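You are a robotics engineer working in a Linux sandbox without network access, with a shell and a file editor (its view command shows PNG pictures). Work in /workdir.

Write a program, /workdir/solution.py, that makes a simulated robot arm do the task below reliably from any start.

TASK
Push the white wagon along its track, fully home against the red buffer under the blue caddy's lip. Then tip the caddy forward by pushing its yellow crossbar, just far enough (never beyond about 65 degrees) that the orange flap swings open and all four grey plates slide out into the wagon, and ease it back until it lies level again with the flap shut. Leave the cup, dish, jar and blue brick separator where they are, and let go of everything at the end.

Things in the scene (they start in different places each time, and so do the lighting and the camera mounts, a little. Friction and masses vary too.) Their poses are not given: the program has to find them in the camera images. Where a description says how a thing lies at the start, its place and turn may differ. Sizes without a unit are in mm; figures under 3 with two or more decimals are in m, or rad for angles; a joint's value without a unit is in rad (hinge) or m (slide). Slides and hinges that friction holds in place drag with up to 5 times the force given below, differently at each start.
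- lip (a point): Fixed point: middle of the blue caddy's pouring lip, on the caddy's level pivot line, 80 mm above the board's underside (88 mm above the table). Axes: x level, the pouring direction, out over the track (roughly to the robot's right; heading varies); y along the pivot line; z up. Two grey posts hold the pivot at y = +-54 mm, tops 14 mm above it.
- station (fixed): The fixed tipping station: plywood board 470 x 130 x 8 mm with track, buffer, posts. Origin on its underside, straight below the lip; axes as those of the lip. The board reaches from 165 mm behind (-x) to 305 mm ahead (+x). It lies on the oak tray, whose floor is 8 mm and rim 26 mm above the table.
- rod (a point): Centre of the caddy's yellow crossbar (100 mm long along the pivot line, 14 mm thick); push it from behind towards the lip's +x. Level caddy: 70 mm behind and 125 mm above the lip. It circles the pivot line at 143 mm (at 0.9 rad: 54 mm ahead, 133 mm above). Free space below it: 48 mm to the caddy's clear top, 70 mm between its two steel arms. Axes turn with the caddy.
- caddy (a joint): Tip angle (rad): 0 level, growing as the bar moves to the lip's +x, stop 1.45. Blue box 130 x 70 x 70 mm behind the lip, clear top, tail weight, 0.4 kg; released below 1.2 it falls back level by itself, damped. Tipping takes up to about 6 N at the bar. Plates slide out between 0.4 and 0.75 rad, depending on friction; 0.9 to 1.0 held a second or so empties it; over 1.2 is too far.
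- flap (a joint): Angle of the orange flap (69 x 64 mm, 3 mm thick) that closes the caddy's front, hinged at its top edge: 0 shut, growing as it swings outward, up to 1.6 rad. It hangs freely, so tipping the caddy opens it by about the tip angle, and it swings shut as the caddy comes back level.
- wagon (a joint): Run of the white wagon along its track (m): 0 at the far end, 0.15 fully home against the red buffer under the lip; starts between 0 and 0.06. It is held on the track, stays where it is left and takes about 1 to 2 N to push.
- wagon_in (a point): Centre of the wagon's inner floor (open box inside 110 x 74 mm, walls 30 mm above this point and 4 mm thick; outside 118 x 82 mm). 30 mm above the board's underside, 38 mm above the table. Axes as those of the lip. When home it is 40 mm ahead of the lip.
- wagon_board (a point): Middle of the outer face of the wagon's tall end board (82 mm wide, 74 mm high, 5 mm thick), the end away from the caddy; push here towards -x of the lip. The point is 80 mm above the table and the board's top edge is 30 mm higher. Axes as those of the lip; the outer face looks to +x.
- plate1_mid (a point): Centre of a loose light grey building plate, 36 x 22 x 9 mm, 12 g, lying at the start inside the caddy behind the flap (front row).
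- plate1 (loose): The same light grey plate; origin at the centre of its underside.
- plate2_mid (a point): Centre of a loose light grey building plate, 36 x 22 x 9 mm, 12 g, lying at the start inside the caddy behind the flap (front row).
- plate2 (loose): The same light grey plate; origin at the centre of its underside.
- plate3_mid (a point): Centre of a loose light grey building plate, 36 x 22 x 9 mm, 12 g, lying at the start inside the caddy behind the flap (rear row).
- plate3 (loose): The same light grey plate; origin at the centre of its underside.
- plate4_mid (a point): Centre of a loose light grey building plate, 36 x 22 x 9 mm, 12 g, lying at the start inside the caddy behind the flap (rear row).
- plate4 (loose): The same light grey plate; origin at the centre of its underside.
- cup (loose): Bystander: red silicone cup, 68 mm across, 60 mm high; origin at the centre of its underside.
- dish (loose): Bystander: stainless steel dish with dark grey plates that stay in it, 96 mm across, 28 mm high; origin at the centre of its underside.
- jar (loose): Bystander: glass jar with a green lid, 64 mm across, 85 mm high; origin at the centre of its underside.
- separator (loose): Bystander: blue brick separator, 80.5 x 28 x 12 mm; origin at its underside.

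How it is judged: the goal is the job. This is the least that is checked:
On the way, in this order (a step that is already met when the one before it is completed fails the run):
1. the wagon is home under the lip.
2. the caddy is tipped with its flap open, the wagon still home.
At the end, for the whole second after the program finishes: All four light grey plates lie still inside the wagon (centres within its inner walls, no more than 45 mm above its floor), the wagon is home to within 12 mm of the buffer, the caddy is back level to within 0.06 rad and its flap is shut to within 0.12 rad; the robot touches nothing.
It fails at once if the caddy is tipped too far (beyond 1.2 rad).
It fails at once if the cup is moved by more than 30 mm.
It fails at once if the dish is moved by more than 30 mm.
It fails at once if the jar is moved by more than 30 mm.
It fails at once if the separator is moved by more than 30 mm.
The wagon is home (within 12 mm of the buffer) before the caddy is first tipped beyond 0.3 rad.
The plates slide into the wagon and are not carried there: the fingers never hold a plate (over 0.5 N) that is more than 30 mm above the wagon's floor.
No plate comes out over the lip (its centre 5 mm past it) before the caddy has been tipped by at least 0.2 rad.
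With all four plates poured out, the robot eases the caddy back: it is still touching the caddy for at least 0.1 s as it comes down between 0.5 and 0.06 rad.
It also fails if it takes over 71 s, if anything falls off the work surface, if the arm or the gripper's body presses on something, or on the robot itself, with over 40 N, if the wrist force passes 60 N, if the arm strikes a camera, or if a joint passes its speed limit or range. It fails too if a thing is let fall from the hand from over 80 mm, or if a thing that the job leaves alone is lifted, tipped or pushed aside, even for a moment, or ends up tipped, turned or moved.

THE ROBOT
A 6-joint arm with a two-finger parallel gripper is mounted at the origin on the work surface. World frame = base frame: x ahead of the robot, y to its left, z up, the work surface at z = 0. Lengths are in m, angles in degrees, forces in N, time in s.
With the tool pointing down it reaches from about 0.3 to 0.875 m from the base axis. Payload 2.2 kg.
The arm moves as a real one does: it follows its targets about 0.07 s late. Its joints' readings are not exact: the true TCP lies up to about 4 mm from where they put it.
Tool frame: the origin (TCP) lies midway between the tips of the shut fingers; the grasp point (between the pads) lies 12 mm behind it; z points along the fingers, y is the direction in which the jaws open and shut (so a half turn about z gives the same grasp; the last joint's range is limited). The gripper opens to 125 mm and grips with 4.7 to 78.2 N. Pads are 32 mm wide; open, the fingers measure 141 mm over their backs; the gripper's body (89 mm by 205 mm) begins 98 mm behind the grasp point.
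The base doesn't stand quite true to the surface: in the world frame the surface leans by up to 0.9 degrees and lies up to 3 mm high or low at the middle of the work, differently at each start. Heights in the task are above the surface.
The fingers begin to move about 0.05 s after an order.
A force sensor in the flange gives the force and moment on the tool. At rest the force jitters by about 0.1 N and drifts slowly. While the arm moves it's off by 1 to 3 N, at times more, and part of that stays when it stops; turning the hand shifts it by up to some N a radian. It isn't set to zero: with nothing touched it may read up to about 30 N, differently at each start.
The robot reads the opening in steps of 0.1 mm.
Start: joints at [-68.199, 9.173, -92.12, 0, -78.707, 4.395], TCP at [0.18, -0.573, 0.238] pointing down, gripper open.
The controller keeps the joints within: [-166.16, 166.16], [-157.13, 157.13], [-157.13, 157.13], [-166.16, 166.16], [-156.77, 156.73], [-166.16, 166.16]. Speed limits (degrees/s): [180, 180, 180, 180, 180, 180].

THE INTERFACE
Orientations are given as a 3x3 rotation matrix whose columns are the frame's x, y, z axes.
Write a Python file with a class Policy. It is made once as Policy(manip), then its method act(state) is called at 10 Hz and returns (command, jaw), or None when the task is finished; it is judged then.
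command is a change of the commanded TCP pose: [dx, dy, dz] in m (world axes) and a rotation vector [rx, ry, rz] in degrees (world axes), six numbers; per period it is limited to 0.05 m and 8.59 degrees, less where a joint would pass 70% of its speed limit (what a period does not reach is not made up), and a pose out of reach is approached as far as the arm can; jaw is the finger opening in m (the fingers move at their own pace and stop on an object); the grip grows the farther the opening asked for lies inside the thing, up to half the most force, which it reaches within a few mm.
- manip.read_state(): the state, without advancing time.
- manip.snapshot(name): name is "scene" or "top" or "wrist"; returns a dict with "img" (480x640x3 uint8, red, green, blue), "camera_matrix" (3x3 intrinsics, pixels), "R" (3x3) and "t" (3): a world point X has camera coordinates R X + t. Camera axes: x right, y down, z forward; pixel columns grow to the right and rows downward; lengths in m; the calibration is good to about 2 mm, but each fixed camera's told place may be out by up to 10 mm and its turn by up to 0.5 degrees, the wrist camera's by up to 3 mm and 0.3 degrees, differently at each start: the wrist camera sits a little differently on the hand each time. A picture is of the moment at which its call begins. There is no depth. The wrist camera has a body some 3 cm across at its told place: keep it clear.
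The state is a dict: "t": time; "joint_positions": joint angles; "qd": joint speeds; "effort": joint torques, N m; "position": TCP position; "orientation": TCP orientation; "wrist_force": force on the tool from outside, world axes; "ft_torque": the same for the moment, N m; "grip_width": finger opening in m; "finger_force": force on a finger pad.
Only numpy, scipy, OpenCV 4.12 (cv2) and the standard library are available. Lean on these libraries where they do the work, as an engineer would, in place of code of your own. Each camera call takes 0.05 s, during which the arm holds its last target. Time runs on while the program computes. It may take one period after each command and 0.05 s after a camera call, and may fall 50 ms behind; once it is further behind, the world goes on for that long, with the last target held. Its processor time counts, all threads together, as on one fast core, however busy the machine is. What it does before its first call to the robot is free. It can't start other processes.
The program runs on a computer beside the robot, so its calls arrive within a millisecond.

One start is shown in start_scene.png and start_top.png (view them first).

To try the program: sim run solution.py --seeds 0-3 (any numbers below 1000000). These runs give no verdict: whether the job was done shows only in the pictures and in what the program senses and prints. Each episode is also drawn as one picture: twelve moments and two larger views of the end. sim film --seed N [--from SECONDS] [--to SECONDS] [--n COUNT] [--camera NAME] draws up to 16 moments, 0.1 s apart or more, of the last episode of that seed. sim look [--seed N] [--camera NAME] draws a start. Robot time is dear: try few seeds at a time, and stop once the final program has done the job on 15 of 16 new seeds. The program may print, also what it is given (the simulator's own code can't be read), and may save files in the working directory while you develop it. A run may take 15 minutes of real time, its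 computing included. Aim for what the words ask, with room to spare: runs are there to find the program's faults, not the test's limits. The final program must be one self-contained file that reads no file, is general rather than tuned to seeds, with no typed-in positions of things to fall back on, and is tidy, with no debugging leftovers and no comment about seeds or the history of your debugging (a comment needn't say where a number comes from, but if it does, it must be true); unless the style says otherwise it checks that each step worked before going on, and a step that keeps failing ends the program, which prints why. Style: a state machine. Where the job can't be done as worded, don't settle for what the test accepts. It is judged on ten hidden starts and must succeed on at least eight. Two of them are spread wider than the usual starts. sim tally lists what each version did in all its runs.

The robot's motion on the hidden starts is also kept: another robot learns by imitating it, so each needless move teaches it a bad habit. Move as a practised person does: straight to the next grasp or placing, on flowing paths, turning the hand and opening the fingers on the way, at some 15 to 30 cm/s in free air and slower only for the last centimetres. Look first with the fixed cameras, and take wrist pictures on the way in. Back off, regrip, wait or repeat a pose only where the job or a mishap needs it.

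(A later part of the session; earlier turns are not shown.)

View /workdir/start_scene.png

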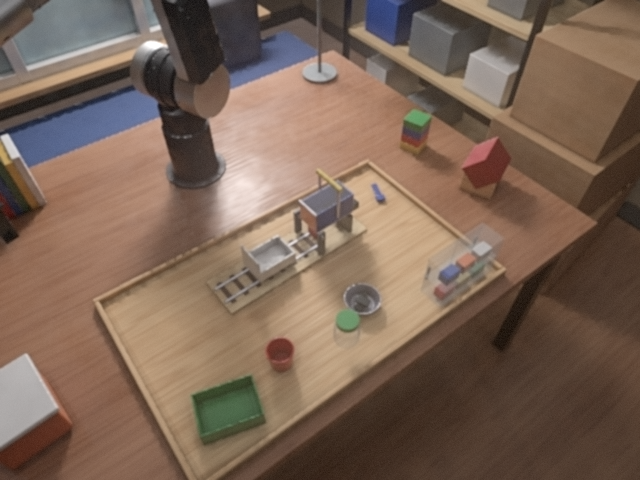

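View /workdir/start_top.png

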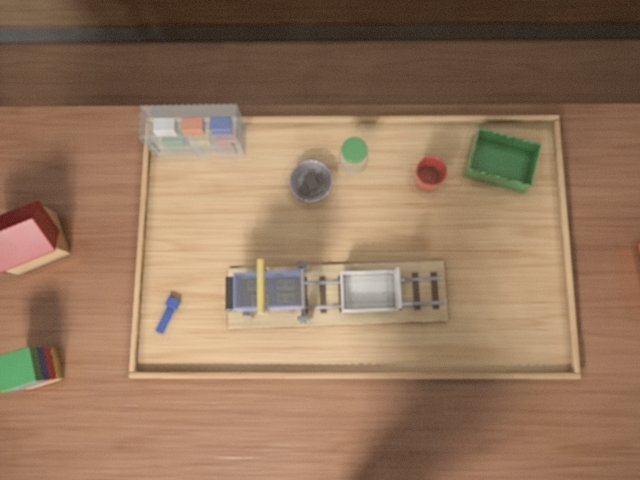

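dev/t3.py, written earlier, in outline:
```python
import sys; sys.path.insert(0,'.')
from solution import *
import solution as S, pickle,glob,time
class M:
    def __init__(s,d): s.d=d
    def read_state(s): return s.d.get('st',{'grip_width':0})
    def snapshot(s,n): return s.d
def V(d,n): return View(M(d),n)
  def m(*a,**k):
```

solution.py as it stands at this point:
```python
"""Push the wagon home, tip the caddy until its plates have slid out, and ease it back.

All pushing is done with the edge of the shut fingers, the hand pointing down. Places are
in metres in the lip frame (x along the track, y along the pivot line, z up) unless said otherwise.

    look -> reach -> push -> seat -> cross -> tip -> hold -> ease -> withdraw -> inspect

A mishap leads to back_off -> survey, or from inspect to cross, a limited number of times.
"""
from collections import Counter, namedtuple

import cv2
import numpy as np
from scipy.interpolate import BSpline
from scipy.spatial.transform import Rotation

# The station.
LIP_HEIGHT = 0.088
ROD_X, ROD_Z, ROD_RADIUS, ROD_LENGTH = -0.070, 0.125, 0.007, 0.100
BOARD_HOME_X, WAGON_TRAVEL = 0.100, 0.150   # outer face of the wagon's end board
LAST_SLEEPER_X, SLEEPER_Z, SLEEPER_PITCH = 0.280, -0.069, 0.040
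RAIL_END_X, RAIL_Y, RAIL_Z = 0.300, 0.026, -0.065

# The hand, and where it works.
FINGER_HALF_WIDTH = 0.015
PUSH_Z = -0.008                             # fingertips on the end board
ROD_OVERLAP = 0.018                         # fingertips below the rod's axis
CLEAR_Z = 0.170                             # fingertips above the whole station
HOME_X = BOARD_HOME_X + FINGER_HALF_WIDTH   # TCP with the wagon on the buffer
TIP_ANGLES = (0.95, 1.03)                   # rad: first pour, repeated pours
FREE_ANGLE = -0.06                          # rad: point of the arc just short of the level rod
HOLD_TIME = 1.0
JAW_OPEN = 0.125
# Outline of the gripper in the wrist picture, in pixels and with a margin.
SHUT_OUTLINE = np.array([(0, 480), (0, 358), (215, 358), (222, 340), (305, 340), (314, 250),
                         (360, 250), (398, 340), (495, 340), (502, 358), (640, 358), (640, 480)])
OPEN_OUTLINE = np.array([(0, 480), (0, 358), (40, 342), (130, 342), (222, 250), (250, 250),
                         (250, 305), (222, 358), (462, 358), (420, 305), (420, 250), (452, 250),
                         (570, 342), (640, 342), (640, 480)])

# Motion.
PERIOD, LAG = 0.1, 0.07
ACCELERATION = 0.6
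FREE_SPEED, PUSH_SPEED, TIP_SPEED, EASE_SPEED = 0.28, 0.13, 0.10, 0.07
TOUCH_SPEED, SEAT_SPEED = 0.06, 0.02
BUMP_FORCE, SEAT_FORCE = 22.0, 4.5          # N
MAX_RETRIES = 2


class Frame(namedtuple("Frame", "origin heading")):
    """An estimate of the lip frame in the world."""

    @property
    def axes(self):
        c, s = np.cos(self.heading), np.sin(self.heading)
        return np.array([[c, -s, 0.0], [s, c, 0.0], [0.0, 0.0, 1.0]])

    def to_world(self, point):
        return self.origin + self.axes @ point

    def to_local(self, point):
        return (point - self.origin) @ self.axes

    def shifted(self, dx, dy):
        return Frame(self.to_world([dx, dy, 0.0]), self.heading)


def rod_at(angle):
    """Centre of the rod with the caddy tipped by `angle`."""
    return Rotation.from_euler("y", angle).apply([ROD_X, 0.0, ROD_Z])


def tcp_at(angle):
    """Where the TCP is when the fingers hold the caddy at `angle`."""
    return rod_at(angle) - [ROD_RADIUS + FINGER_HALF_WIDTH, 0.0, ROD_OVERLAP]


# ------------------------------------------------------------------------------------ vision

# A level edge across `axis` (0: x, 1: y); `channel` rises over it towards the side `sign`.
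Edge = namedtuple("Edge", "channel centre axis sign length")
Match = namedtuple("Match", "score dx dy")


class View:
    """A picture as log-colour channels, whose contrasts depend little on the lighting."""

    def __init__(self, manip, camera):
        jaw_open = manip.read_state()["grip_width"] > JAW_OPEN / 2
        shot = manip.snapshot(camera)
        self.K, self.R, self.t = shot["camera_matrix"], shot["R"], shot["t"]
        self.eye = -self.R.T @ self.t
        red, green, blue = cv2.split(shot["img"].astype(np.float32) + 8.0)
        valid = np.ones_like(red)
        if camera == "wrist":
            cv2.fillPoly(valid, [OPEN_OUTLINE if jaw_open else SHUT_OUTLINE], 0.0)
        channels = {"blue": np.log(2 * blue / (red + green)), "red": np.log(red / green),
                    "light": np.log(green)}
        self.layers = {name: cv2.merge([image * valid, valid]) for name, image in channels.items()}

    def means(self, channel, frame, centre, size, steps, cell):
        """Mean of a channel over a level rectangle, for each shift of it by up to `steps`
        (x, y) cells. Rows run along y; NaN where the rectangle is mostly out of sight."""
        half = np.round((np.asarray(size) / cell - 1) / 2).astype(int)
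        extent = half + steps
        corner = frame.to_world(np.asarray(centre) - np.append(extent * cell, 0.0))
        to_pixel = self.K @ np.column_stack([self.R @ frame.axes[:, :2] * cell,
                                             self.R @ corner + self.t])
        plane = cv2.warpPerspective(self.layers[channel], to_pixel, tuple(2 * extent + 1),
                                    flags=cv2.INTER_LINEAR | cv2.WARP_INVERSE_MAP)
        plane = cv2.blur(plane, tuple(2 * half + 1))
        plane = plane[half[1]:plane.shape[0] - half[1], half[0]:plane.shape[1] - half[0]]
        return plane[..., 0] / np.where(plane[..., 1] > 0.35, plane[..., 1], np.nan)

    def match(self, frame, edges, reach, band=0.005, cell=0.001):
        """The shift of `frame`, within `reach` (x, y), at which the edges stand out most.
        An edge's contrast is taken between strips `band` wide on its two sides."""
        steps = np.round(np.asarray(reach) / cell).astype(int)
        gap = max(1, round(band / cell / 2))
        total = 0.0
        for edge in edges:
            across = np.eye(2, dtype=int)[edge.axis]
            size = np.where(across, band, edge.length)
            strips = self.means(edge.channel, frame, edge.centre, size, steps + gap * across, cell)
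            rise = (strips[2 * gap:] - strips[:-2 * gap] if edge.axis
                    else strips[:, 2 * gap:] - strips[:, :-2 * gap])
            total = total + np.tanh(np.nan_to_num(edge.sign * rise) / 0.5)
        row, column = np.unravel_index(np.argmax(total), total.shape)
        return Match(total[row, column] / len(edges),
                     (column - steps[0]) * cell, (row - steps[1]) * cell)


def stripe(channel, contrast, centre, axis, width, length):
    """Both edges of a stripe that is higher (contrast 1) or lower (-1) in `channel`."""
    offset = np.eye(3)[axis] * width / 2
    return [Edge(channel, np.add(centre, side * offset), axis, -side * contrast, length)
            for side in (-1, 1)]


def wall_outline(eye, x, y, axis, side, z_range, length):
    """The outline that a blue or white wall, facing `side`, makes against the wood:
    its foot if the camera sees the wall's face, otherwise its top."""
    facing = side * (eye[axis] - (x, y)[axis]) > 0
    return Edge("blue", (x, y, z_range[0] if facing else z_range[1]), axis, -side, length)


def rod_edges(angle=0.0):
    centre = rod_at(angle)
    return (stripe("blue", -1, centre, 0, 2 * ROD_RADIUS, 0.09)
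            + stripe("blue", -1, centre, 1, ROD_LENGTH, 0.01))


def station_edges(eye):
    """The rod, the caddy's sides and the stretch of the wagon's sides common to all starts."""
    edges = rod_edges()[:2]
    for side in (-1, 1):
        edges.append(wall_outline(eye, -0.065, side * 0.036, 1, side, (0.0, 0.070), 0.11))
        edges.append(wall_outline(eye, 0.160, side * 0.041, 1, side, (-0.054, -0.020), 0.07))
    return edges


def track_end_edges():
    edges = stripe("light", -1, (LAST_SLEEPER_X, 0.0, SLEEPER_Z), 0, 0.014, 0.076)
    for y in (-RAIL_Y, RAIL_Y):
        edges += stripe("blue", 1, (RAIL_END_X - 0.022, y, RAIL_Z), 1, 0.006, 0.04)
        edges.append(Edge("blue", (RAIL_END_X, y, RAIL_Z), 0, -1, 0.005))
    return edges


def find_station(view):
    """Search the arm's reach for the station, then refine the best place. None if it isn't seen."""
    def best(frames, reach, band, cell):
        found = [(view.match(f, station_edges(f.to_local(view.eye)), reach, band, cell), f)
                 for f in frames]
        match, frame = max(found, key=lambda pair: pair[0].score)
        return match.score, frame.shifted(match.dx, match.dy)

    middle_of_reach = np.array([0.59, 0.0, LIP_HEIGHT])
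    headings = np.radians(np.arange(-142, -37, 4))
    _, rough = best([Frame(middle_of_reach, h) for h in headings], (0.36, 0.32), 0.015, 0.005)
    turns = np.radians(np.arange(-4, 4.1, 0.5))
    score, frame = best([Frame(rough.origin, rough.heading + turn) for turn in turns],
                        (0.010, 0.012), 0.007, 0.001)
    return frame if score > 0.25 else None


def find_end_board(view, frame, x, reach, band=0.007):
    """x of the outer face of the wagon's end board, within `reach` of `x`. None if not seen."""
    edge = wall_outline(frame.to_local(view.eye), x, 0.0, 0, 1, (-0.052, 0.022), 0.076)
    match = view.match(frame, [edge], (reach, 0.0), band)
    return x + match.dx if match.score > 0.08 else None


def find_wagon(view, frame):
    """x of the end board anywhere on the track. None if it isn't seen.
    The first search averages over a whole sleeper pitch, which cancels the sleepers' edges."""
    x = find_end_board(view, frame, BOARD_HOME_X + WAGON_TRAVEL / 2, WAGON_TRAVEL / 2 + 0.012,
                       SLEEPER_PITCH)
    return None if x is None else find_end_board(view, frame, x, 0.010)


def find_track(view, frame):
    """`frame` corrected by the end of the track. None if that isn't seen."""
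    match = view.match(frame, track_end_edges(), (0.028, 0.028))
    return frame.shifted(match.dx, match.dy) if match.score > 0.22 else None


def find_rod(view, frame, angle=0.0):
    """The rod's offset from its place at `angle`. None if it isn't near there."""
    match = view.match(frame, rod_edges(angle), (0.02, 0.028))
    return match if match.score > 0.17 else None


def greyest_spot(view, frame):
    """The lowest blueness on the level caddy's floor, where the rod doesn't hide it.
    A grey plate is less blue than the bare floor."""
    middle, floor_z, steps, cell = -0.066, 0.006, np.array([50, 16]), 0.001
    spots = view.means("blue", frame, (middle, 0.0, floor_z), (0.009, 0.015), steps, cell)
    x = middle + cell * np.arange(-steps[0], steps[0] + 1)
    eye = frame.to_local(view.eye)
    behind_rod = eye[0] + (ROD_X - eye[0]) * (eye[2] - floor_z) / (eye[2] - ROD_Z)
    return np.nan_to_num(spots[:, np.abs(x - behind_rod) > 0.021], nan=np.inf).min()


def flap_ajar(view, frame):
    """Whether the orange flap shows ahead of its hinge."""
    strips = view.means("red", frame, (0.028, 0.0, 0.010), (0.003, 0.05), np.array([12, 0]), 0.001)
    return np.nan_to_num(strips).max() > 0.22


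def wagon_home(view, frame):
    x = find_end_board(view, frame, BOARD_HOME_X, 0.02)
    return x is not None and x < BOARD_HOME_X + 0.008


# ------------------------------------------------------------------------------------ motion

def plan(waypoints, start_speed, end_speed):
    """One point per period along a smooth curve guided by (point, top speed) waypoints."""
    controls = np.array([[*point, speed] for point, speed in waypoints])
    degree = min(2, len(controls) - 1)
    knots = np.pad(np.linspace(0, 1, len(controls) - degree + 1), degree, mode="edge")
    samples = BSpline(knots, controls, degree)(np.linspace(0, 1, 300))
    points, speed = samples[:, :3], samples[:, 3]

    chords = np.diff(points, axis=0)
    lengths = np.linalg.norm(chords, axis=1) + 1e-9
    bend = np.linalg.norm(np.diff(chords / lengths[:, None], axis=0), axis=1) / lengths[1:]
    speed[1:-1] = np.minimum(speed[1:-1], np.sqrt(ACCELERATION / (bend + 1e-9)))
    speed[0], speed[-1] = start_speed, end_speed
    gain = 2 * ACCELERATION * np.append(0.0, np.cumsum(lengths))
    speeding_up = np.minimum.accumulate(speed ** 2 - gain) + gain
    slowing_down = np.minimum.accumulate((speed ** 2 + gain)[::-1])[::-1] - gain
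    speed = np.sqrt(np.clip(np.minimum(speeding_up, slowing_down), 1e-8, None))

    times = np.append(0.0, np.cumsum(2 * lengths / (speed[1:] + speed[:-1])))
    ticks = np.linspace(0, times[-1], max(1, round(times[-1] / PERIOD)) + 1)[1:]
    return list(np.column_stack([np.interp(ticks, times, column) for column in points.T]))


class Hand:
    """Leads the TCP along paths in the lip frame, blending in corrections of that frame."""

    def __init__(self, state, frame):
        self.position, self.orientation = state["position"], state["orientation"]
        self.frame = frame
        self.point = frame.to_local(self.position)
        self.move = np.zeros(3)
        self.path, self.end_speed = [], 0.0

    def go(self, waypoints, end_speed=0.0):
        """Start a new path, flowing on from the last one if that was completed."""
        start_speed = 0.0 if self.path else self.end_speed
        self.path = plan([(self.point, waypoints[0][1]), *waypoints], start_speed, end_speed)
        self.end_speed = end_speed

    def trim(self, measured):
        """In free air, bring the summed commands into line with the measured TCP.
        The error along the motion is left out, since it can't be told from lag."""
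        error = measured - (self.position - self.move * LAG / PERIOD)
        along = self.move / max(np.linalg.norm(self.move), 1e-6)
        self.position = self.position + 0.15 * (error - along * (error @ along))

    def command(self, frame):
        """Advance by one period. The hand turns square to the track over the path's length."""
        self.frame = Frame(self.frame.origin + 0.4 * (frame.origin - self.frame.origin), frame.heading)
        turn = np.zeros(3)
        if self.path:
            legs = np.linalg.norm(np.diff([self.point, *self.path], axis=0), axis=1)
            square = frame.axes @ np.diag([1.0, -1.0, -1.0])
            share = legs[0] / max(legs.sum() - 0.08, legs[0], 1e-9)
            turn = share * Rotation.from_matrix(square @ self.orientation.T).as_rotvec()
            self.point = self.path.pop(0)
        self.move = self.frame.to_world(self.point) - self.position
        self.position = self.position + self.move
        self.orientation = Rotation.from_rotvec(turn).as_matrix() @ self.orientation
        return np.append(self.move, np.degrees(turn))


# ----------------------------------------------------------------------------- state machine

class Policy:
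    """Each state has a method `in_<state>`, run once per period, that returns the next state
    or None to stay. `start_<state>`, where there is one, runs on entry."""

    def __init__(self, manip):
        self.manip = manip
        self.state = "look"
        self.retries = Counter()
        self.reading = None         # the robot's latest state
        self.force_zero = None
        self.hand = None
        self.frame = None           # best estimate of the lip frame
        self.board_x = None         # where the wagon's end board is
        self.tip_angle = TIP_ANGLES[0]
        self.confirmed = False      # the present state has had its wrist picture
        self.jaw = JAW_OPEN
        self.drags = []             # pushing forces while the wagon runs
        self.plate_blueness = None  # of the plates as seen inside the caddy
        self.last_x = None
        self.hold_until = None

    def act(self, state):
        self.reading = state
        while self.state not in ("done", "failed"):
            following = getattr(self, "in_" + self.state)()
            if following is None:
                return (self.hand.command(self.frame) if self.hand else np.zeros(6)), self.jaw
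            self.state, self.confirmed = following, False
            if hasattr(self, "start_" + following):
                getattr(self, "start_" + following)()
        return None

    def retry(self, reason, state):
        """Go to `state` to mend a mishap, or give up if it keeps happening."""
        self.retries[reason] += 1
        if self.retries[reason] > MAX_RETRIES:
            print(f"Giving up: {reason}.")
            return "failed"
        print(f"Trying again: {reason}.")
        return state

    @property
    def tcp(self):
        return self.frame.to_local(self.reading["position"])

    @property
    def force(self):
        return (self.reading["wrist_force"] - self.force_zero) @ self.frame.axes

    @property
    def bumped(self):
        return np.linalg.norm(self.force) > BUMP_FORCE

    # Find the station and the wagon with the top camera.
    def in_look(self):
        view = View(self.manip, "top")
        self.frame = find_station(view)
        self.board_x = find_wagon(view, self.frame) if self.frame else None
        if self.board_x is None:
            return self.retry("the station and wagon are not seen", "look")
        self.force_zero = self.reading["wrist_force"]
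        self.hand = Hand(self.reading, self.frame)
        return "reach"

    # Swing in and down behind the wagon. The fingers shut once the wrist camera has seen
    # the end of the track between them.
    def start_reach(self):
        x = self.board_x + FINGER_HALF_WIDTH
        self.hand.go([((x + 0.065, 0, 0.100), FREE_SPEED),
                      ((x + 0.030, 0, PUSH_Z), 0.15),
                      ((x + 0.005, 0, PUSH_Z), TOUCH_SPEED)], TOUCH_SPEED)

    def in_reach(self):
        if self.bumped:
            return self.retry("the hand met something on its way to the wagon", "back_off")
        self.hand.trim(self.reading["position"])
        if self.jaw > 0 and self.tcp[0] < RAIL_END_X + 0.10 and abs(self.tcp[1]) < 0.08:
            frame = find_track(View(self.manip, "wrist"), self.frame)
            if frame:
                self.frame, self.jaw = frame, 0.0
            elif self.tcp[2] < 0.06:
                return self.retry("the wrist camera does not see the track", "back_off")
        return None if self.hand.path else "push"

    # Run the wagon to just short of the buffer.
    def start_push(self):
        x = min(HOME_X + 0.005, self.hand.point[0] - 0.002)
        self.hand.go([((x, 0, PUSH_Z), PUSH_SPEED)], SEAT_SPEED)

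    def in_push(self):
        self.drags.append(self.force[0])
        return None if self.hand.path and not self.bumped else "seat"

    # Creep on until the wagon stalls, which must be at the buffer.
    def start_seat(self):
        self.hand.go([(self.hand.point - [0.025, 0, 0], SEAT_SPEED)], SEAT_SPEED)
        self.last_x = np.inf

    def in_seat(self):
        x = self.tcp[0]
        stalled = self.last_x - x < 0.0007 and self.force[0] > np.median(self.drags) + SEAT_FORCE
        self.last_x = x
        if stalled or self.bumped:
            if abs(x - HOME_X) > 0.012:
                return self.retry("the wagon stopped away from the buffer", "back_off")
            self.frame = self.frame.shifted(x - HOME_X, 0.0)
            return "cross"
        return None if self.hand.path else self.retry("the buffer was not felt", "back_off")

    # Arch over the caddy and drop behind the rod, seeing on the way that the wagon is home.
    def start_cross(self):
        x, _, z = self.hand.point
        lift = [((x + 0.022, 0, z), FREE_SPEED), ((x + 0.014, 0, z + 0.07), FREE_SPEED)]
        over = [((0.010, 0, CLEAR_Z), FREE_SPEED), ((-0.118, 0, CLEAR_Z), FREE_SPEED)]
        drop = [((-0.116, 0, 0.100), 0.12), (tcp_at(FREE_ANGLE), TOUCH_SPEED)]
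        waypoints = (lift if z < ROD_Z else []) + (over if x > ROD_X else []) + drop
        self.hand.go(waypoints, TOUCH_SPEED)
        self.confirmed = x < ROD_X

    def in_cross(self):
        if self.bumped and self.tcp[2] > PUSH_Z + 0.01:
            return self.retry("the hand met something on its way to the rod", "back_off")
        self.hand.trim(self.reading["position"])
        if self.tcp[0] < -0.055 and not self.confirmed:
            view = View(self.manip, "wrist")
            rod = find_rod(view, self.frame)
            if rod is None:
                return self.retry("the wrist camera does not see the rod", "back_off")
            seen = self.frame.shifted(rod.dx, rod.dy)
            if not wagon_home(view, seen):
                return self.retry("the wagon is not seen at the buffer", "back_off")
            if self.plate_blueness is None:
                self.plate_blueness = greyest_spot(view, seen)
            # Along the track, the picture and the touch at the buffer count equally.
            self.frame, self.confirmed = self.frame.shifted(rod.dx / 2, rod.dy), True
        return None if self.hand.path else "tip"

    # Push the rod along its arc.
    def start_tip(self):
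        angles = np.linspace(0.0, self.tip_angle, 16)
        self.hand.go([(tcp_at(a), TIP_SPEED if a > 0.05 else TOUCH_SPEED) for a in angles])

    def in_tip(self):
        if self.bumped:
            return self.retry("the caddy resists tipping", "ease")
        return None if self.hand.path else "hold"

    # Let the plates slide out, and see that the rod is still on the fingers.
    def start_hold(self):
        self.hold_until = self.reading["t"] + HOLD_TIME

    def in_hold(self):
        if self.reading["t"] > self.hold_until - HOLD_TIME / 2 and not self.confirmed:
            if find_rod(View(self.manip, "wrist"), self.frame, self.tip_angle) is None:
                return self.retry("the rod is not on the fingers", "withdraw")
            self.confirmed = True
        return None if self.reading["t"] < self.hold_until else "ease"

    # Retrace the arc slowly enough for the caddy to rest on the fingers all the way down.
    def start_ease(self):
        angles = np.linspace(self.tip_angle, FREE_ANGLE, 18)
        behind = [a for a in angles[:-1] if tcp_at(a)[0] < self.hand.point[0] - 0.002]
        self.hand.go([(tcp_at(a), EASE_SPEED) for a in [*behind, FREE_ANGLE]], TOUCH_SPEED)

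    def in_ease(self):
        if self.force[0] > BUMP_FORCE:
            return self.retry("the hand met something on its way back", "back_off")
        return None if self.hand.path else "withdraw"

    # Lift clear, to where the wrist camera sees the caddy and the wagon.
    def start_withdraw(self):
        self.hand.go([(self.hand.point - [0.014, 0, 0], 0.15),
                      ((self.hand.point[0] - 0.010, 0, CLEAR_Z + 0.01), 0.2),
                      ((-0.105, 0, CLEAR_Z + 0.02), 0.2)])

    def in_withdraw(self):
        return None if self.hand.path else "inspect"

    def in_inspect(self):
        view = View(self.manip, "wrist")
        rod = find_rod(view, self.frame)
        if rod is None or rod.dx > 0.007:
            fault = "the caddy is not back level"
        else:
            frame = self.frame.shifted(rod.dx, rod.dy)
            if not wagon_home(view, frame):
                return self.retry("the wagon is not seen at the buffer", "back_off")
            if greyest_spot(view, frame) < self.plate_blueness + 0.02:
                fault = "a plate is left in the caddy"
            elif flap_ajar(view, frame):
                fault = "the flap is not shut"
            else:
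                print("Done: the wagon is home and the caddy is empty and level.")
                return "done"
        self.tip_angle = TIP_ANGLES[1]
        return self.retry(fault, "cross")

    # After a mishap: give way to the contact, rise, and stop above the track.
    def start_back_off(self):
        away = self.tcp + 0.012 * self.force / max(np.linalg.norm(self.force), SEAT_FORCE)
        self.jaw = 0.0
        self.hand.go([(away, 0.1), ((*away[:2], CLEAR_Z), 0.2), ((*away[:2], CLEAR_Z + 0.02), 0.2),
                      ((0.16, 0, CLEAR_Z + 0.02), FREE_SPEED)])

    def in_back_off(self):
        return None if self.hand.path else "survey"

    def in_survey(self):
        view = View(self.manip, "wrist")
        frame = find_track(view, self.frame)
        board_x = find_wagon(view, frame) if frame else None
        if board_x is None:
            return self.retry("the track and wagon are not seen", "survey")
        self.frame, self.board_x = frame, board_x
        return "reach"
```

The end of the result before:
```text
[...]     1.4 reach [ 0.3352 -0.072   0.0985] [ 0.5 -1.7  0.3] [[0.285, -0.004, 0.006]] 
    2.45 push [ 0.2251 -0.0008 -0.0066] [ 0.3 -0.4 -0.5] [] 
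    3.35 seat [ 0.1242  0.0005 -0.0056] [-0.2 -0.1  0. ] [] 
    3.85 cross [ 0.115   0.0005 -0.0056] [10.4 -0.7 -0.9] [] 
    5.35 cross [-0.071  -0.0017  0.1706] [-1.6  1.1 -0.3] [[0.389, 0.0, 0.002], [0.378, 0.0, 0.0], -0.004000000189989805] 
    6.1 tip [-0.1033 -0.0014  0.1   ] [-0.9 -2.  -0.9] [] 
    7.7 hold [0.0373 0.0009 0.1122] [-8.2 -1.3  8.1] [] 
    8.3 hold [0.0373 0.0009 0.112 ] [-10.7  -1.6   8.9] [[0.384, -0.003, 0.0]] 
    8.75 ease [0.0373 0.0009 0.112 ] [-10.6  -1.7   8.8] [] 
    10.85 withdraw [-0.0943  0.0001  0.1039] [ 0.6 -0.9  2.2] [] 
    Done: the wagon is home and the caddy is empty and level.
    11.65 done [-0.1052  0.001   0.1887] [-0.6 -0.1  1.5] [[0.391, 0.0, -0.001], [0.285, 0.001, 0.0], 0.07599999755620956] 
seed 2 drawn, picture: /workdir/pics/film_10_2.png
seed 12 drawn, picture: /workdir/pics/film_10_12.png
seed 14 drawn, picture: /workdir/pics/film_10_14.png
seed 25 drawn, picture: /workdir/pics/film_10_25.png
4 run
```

```bash
cd /workdir; cat > dev/t7.py <<'E'
import pickle,glob,numpy as np,sys,cv2
sys.path.insert(0,'dev')
from t3 import *
np.set_printoptions(precision=4,suppress=True,linewidth=200)
fs=sorted(glob.glob('data/r_*'))
rows=[]
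for f in fs[-int(sys.argv[1]):]:
    log,shots=pickle.load(open(f,'rb'))
    if max(np.linalg.norm(l[5]) for l in log if l[1]=='hold')>6:
        for l in log:
            if l[1] in('tip','hold','ease'): print(round(l[0]['t'],2),l[1],l[4],l[5].round(1))
    ims=[]
    for s in shots:
        if s['name']=='wrist' and s['tag']!='cross':
            im=s['img'][...,::-1].copy()
            if s['tag']=='reach': cv2.polylines(im,[OPEN_OUTLINE],True,(0,255,0)); ims=[im[:400]]
            elif s['tag']=='hold': ims.append(cv2.resize(im[150:350,250:450],None,fx=2,fy=2,interpolation=cv2.INTER_CUBIC))
            else: ims.append(cv2.resize(im[20:220,240:440],None,fx=2,fy=2,interpolation=cv2.INTER_CUBIC))
    rows.append(np.hstack(ims[:3]))
cv2.imwrite('pics/m.png',np.vstack(rows))
E
python3 dev/t7.py 4; sim film --seed 25 --from 6.8 --to 9.6 --n 12 --camera scene
```

View /workdir/pics/m.png

```text
6.1 tip [-0.1033 -0.0014  0.1   ] [-0.9 -2.  -0.9]
6.2 tip [-0.096   0.0001  0.1013] [-0.7 -0.3  0. ]
6.3 tip [-0.0915 -0.0003  0.1045] [-4.9 -0.9 -2.3]
6.4 tip [-0.0851 -0.0002  0.1086] [-3.8 -1.1 -3. ]
6.5 tip [-0.0762 -0.0002  0.1132] [-3.7 -1.6 -1.9]
6.6 tip [-0.0666 -0.0001  0.1171] [-3.5 -1.6 -1.8]
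6.7 tip [-0.0568  0.      0.1204] [-4.1 -2.4  1.1]
6.8 tip [-0.0467  0.0001  0.1228] [-5.4 -3.1  3.1]
6.9 tip [-0.0364  0.0005  0.1243] [-4.8 -2.8  2.9]
7.0 tip [-0.0261  0.0008  0.1248] [-4.  -1.8  3.8]
7.1 tip [-0.016   0.0009  0.1247] [-3.2 -0.7  1.1]
7.2 tip [-0.006   0.0006  0.1244] [-3.2  1.2  1.3]
7.3 tip [0.0041 0.0004 0.123 ] [-3.  -0.   1.4]
7.4 tip [0.0139 0.0004 0.121 ] [-2.2 -1.7  0.9]
7.5 tip [0.0236 0.0006 0.1185] [-3.3 -2.   1.5]
7.6 tip [0.0328 0.0009 0.1148] [-1.9 -0.8  0.9]
7.7 hold [0.0373 0.0009 0.1122] [-8.2 -1.3  8.1]
7.8 hold [0.0374 0.0009 0.112 ] [-11.   -1.8   9.2]
7.9 hold [0.0374 0.0009 0.112 ] [-10.6  -1.9   9.5]
8.0 hold [0.0373 0.0009 0.112 ] [-10.6  -1.6   9.2]
8.1 hold [0.0373 0.0009 0.112 ] [-10.5  -1.6   9.2]
8.2 hold [0.0373 0.0009 0.112 ] [-10.4  -2.    8.7]
8.3 hold [0.0373 0.0009 0.112 ] [-10.7  -1.6   8.9]
8.45 hold [0.0373 0.0009 0.112 ] [-10.6  -1.9   9. ]
8.55 hold [0.0373 0.0009 0.112 ] [-10.5  -2.    9. ]
8.65 hold [0.0373 0.0009 0.112 ] [-10.5  -1.8   8.9]
8.75 ease [0.0373 0.0009 0.112 ] [-10.6  -1.7   8.8]
8.85 ease [0.0372 0.0009 0.112 ] [-9.  -1.6  8.4]
8.95 ease [0.0358 0.001  0.1121] [-0.8  0.6  1.8]
9.05 ease [0.0298 0.0007 0.1143] [-0.5  0.4  0.3]
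9.15 ease [ 0.0224 -0.0001  0.1165] [-0.8  0.6 -0.1]
9.25 ease [ 0.0149 -0.0003  0.1186] [-2.1 -0.1 -1.1]
9.35 ease [ 0.0075 -0.0004  0.1205] [-1.7 -0.  -1.1]
9.45 ease [ 0.0003 -0.0004  0.122 ] [-0.9 -0.6 -0.8]
9.55 ease [-0.0068 -0.0003  0.1231] [-1.7 -1.5 -2.4]
9.65 ease [-0.0138 -0.0002  0.1239] [-1.  -1.5 -1.4]
9.75 ease [-0.0209 -0.      0.1242] [-0.9 -1.3 -1.8]
9.85 ease [-0.028   0.0002  0.1242] [-1.4 -1.3 -1.9]
9.95 ease [-0.0351  0.0003  0.1242] [-1.5 -0.8 -1.6]
10.05 ease [-0.0421  0.0005  0.1242] [-1.9 -1.6 -0.7]
10.15 ease [-0.0491  0.0009  0.1235] [-1.9 -1.2 -1. ]
10.25 ease [-0.0561  0.0009  0.1215] [-2.5 -1.9  0.2]
10.35 ease [-0.063   0.0009  0.1192] [-2.9 -0.9  1.4]
10.45 ease [-0.0698  0.0008  0.1166] [-2.4 -1.1  1. ]
10.55 ease [-0.0764  0.0008  0.1138] [-2.1 -0.7  0.2]
10.65 ease [-0.0828  0.0007  0.1107] [-1.8 -0.8  0.1]
10.75 ease [-0.089   0.0006  0.1073] [-1.7  0.3 -0.1]
picture: /workdir/pics/part_0_25.png
```

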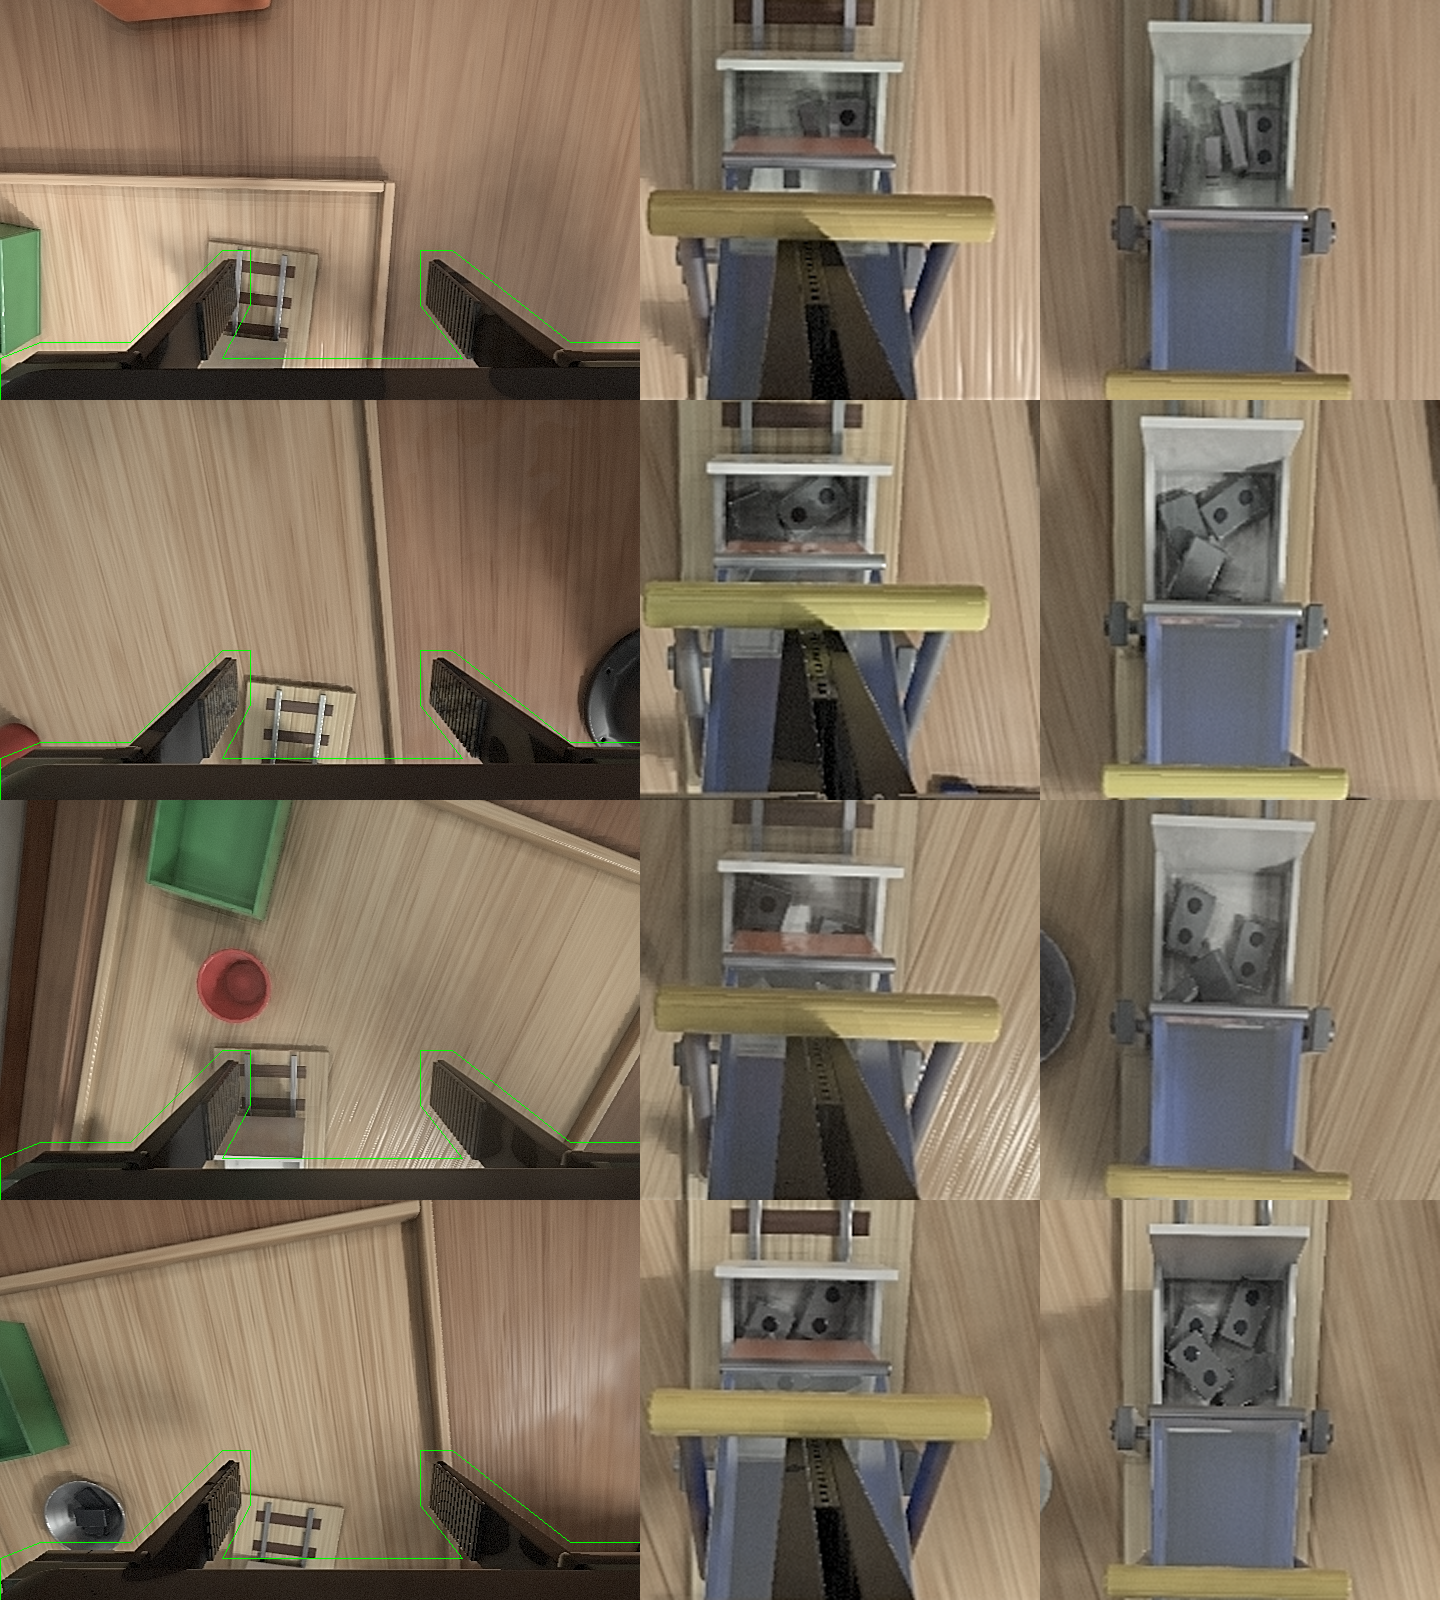

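```bash
cd /workdir; python3 - <<'E'
s=open('solution.py').read()
def rep(a,b):
    global s
    assert s.count(a)==1,a
    s=s.replace(a,b)
rep('TIP_ANGLES = (0.95, 1.03)                   # rad: first pour, repeated pours\n','TIP_ANGLES = (0.90, 1.00)                   # rad: first pour, repeated pours\nHEAP_ANGLE = 0.70                           # rad: beyond it the flap can land on heaped plates\n')
rep('BUMP_FORCE, SEAT_FORCE = 22.0, 4.5          # N','BUMP_FORCE, SEAT_FORCE, HEAP_FORCE = 22.0, 4.5, 6.5  # N')
rep('abs(self.tcp[1]) < 0.08','abs(self.tcp[1]) < 0.055')
rep('self.tcp[2] < 0.06','self.tcp[2] < 0.04')
rep('''

# ------------------------------------------------------------------------------------ vision''','''

def angle_at(tcp):
    """The caddy's angle when the fingers hold it with the TCP at `tcp`."""
    rod_x = tcp[0] + ROD_RADIUS + FINGER_HALF_WIDTH
    return np.arcsin(rod_x / np.hypot(ROD_X, ROD_Z)) - np.arctan2(ROD_X, ROD_Z)


# ------------------------------------------------------------------------------------ vision''')
rep('''        self.hand.go([(tcp_at(a), TIP_SPEED if a > 0.05 else TOUCH_SPEED) for a in angles])
''','''        self.hand.go([(tcp_at(a), TIP_SPEED if 0.05 < a < HEAP_ANGLE else TOUCH_SPEED)
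                      for a in angles])
''')
rep('''        if self.bumped:
            return self.retry("the caddy resists tipping", "ease")
        return None if self.hand.path else "hold"
''','''        if self.flap_on_heap:
            return "hold"
        if self.bumped:
            return self.retry("the caddy resists tipping", "ease")
        return None if self.hand.path else "hold"
''')
rep('''    def in_hold(self):
''','''    def in_hold(self):
        if self.flap_on_heap:
            self.tip_angle = angle_at(self.tcp) - 0.015
            self.hand.go([(tcp_at(self.tip_angle), TIP_SPEED)])
''')
rep('''    # Find the station and''','''    @property
    def flap_on_heap(self):
        return angle_at(self.tcp) > HEAP_ANGLE and -self.force[0] > HEAP_FORCE

    # Find the station and''')
rep("# Let the plates slide out, and see that the rod is still on the fingers.","# Let the plates slide out, giving way if the flap presses on them, and see that the rod\n    # is still on the fingers.")
open('solution.py','w').write(s)
E
cat solution.py dev/wrap.py > dev/logged.py; sim run dev/logged.py --seeds 25,17,31
cat solution.py dev/wrap.py - > dev/fault.py <<'E'

TIP_ANGLES=(0.25,1.0)
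_P=Policy
class Policy(_P):
    n=0
    def in_push(s):
        if s.n==0 and s.tcp[0]<0.165:
            s.n=1; s.hand.path=[]; s.hand.end_speed=0
            return s.retry("injected early stop","back_off")
        return super().in_push()
E
sim run dev/fault.py --seeds 5
```

```text
seed 25: ran (15.2 s)
  peaks (forces smoothed over 0.04 s; joint_speed as a share of its limit): {'wrist_N': 9.51, 'joint_speed': 0.25}
  printed:
    0.0 reach [ 0.511  -0.2748  0.1448] [0. 0. 0.] [[0.271, 0.002, 0.008], [0.304, 0.024, 0.0], [0.22, 0.0, 0.0]] (array([ 0.5008, -0.085 ,  0.088 ]), np.float64(-95.5), np.float64(0.199))
    1.45 reach [ 0.3167 -0.054   0.0901] [ 0.5 -1.1  0.5] [[0.37, -0.003, 0.006]] 
    2.4 push [ 0.2251 -0.0008 -0.0066] [0.2 0.3 0.1] [] 
    3.3 seat [ 0.1242  0.0005 -0.0056] [ 0.5 -0.2 -0.1] [] 
    3.8 cross [ 0.115   0.0004 -0.0057] [ 8.4 -0.4 -1. ] [] 
    5.3 cross [-0.0709 -0.0017  0.1706] [-0.6 -0.4  1.6] [[0.388, 0.0, 0.002], [0.384, 0.0, 0.0], -0.004000000189989805] 
    6.05 tip [-0.1033 -0.0014  0.1   ] [-2.  -1.8 -0.8] [] 
    7.75 hold [0.0326 0.0008 0.1147] [-0.4 -0.2  1.2] [] 
    8.35 hold [0.0336 0.0006 0.1136] [-1.7 -0.1  1.4] [[0.404, 0.001, 0.0]] 
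    8.8 ease [0.0331 0.0005 0.1136] [-1.5 -0.1  1.5] [] 
    10.8 withdraw [-0.0941  0.0002  0.1039] [-0.  -1.7  1.9] [] 
    Trying again: the wagon is not seen at the buffer.
    11.6 back_off [-0.1052  0.0011  0.1888] [-0.3  0.   1. ] [[0.391, 0.0, -0.001], [0.281, 0.009, 0.0]] 
    Trying again: the track and wagon are not seen.
    Trying again: the track and wagon are not seen.
    Giving up: the track and wagon are not seen.
    13.65 failed [ 0.1589 -0.0005  0.1891] [ 0.3 -0.9  1. ] [[0.037, 0.019, 0.0], [0.378, 0.0, -0.005], [0.035, 0.029, 0.0]] 
seed 17: ran (13.75 s)
  peaks (forces smoothed over 0.04 s; joint_speed as a share of its limit): {'wrist_N': 6.62, 'joint_speed': 0.22}
  printed:
    0.0 reach [ 0.592  -0.4033  0.1503] [0. 0. 0.] [[0.253, -0.002, 0.007], [0.195, 0.054, 0.0], [0.156, 0.0, 0.0]] (array([ 0.6387, -0.0214,  0.088 ]), np.float64(-95.5), np.float64(0.229))
    1.95 reach [ 0.3285 -0.056   0.0818] [ 0.3 -0.   0.9] [[0.314, 0.006, 0.008]] 
    2.9 push [ 0.2532 -0.0004 -0.0079] [-0.4  0.9 -0.3] [] 
    4.0 seat [ 0.1218  0.0004 -0.0072] [0.2 1.4 0.1] [] 
    4.5 cross [ 0.115   0.0002 -0.0074] [5.3 1.4 0.5] [] 
    6.0 cross [-0.0738  0.0007  0.1714] [-1.9  2.8  1.2] [[0.315, 0.003, 0.0], [0.208, -0.001, 0.0], 0.010999999940395355] 
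    6.75 tip [-0.1041 -0.0016  0.0988] [-0.1  0.4 -0.2] [] 
    8.45 hold [0.0319 0.0001 0.114 ] [-0.8  0.1  0.5] [] 
    9.05 hold [ 0.033  -0.0001  0.113 ] [-1.5  1.1  0.8] [[0.369, 0.003, 0.0]] 
    9.5 ease [ 0.0325 -0.0002  0.1129] [-1.4  0.7  1.1] [] 
    11.5 withdraw [-0.0949  0.0002  0.1037] [-0.6 -0.1  0.9] [] 
    Done: the wagon is home and the caddy is empty and level.
    12.3 done [-0.1058  0.0009  0.1885] [-0.4  1.1  0.9] [[0.368, 0.002, -0.001], [0.181, 0.0, 0.0], 0.09600000083446503] 
seed 31: ran (13.6 s, 0.05 s of it while the program computed)
  peaks (forces smoothed over 0.04 s; joint_speed as a share of its limit): {'wrist_N': 13.1, 'joint_speed': 0.23}
  printed:
    0.0 reach [ 0.5444 -0.2868  0.1414] [0. 0. 0.] [[0.293, 0.0, 0.005], [0.396, 0.072, 0.0], [0.282, -0.001, 0.0]] (array([ 0.47 , -0.025,  0.088]), np.float64(-90.5), np.float64(0.246))
    1.5 reach [ 0.357  -0.0321  0.0908] [-0.1  0.6 -1.3] [[0.362, 0.002, -0.018]] 
    2.45 push [ 0.2725 -0.0009 -0.0053] [ 0.1  0.2 -1.8] [] 
    3.65 seat [ 0.125   0.0006 -0.0048] [3.2 2.9 1.1] [] 
    4.35 cross [ 0.115  -0.0001 -0.005 ] [11.8  4.2 -2.6] [] 
    5.85 cross [-0.0736 -0.001   0.1704] [-0.3 -0.9  0.6] [[0.281, 0.004, 0.001], [0.347, -0.003, 0.0], 0.0010000000474974513] 
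    6.6 tip [-0.1031 -0.0006  0.101 ] [-0.2 -0.5 -0.9] [] 
    8.3 hold [0.0327 0.0018 0.1152] [-0.5  0.4  0.9] [] 
    8.9 hold [0.0337 0.0014 0.1142] [-1.   0.6  0.6] [[0.331, 0.005, -0.002]] 
    9.35 ease [0.0333 0.0008 0.114 ] [-1.   1.4  0.4] [] 
    11.35 withdraw [-0.094   0.0012  0.1049] [1.7 0.1 0.5] [] 
    Done: the wagon is home and the caddy is empty and level.
    12.15 done [-0.105   0.0016  0.1892] [ 0.3  0.2 -0.1] [[0.327, 0.002, -0.001], [0.267, -0.002, 0.0], 0.05700000002980232] 
seed 17 drawn, picture: /workdir/pics/film_13_17.png
seed 25 drawn, picture: /workdir/pics/film_13_25.png
seed 31 drawn, picture: /workdir/pics/film_13_31.png
3 run
seed 5: ran (21.85 s, 0.05 s of it while the program computed)
  peaks (forces smoothed over 0.04 s; joint_speed as a share of its limit): {'wrist_N': 9.24, 'joint_speed': 0.23}
  printed:
    0.0 reach [ 0.7254 -0.3516  0.1448] [0. 0. 0.] [[0.331, 0.003, 0.008], [0.374, 0.044, 0.0], [0.428, 0.001, 0.0]] (array([0.645 , 0.0902, 0.088 ]), np.float64(-99.5), np.float64(0.22))
    2.2 reach [ 0.3528 -0.049   0.0845] [-0.7  0.2 -0.1] [[0.396, 0.0, -0.001]] 
    3.25 push [ 0.2464  0.0002 -0.005 ] [-0.4  1.1  0.6] [] 
    Trying again: injected early stop.
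    3.95 back_off [ 0.1612  0.0002 -0.0053] [1.8 0.2 1.9] [] 
    5.65 reach [0.1678 0.004  0.1927] [ 0.2  1.  -0.2] [[0.382, -0.002, -0.003], [0.236, -0.044, 0.0], [0.121, 0.007, 0.0]] 
    7.1 push [ 0.1612  0.0005 -0.0061] [ 0.   1.5 -0.3] [] 
    7.5 seat [ 0.1215  0.0004 -0.007 ] [-0.1  1.8  0.6] [] 
    8.0 cross [ 0.115   0.0004 -0.0068] [ 8.6  1.1 -0.4] [] 
    9.5 cross [-0.0754 -0.0014  0.1705] [0.1 1.4 0.3] [[0.393, 0.005, 0.002], [0.338, -0.004, 0.0], -0.014999999664723873] 
    10.25 tip [-0.1041 -0.0021  0.0984] [ 0.1  1.1 -1.8] [] 
    10.85 hold [-0.0616  0.0019  0.1217] [-3.4  2.4  3.5] [] 
    11.45 hold [-0.0589  0.0004  0.1196] [-4.8  3.5  3.5] [[0.434, 0.003, 0.0]] 
    11.9 ease [-0.0591  0.0003  0.1195] [-4.2  4.1  2.9] [] 
    12.6 withdraw [-0.0951 -0.0006  0.1033] [0.8 1.6 0.7] [] 
    Trying again: a plate is left in the caddy.
    13.4 cross [-0.1064  0.0007  0.189 ] [-0.4  1.1  0.6] [[0.396, 0.002, 0.0], [0.283, -0.003, 0.0], -0.01600000075995922] 
    14.45 tip [-0.1038 -0.0014  0.1012] [-1.   1.4 -0.5] [] 
    16.35 hold [ 0.0447 -0.0001  0.1084] [-0.7  0.7  0.5] [] 
    16.95 hold [0.0461 0.     0.1077] [-1.5  0.2  0.3] [[0.39, 0.005, 0.0]] 
    17.4 ease [0.0458 0.     0.1078] [-1.4  0.   0.5] [] 
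    19.6 withdraw [-0.0948 -0.0001  0.1043] [1.  1.8 0.2] [] 
    Done: the wagon is home and the caddy is empty and level.
    20.4 done [-0.1059  0.0009  0.1896] [-0.1  1.9  0.6] [[0.396, 0.002, 0.0], [0.285, -0.003, 0.0], 0.07400000095367432] 
seed 5 drawn, picture: /workdir/pics/film_14_5.png
1 run
```

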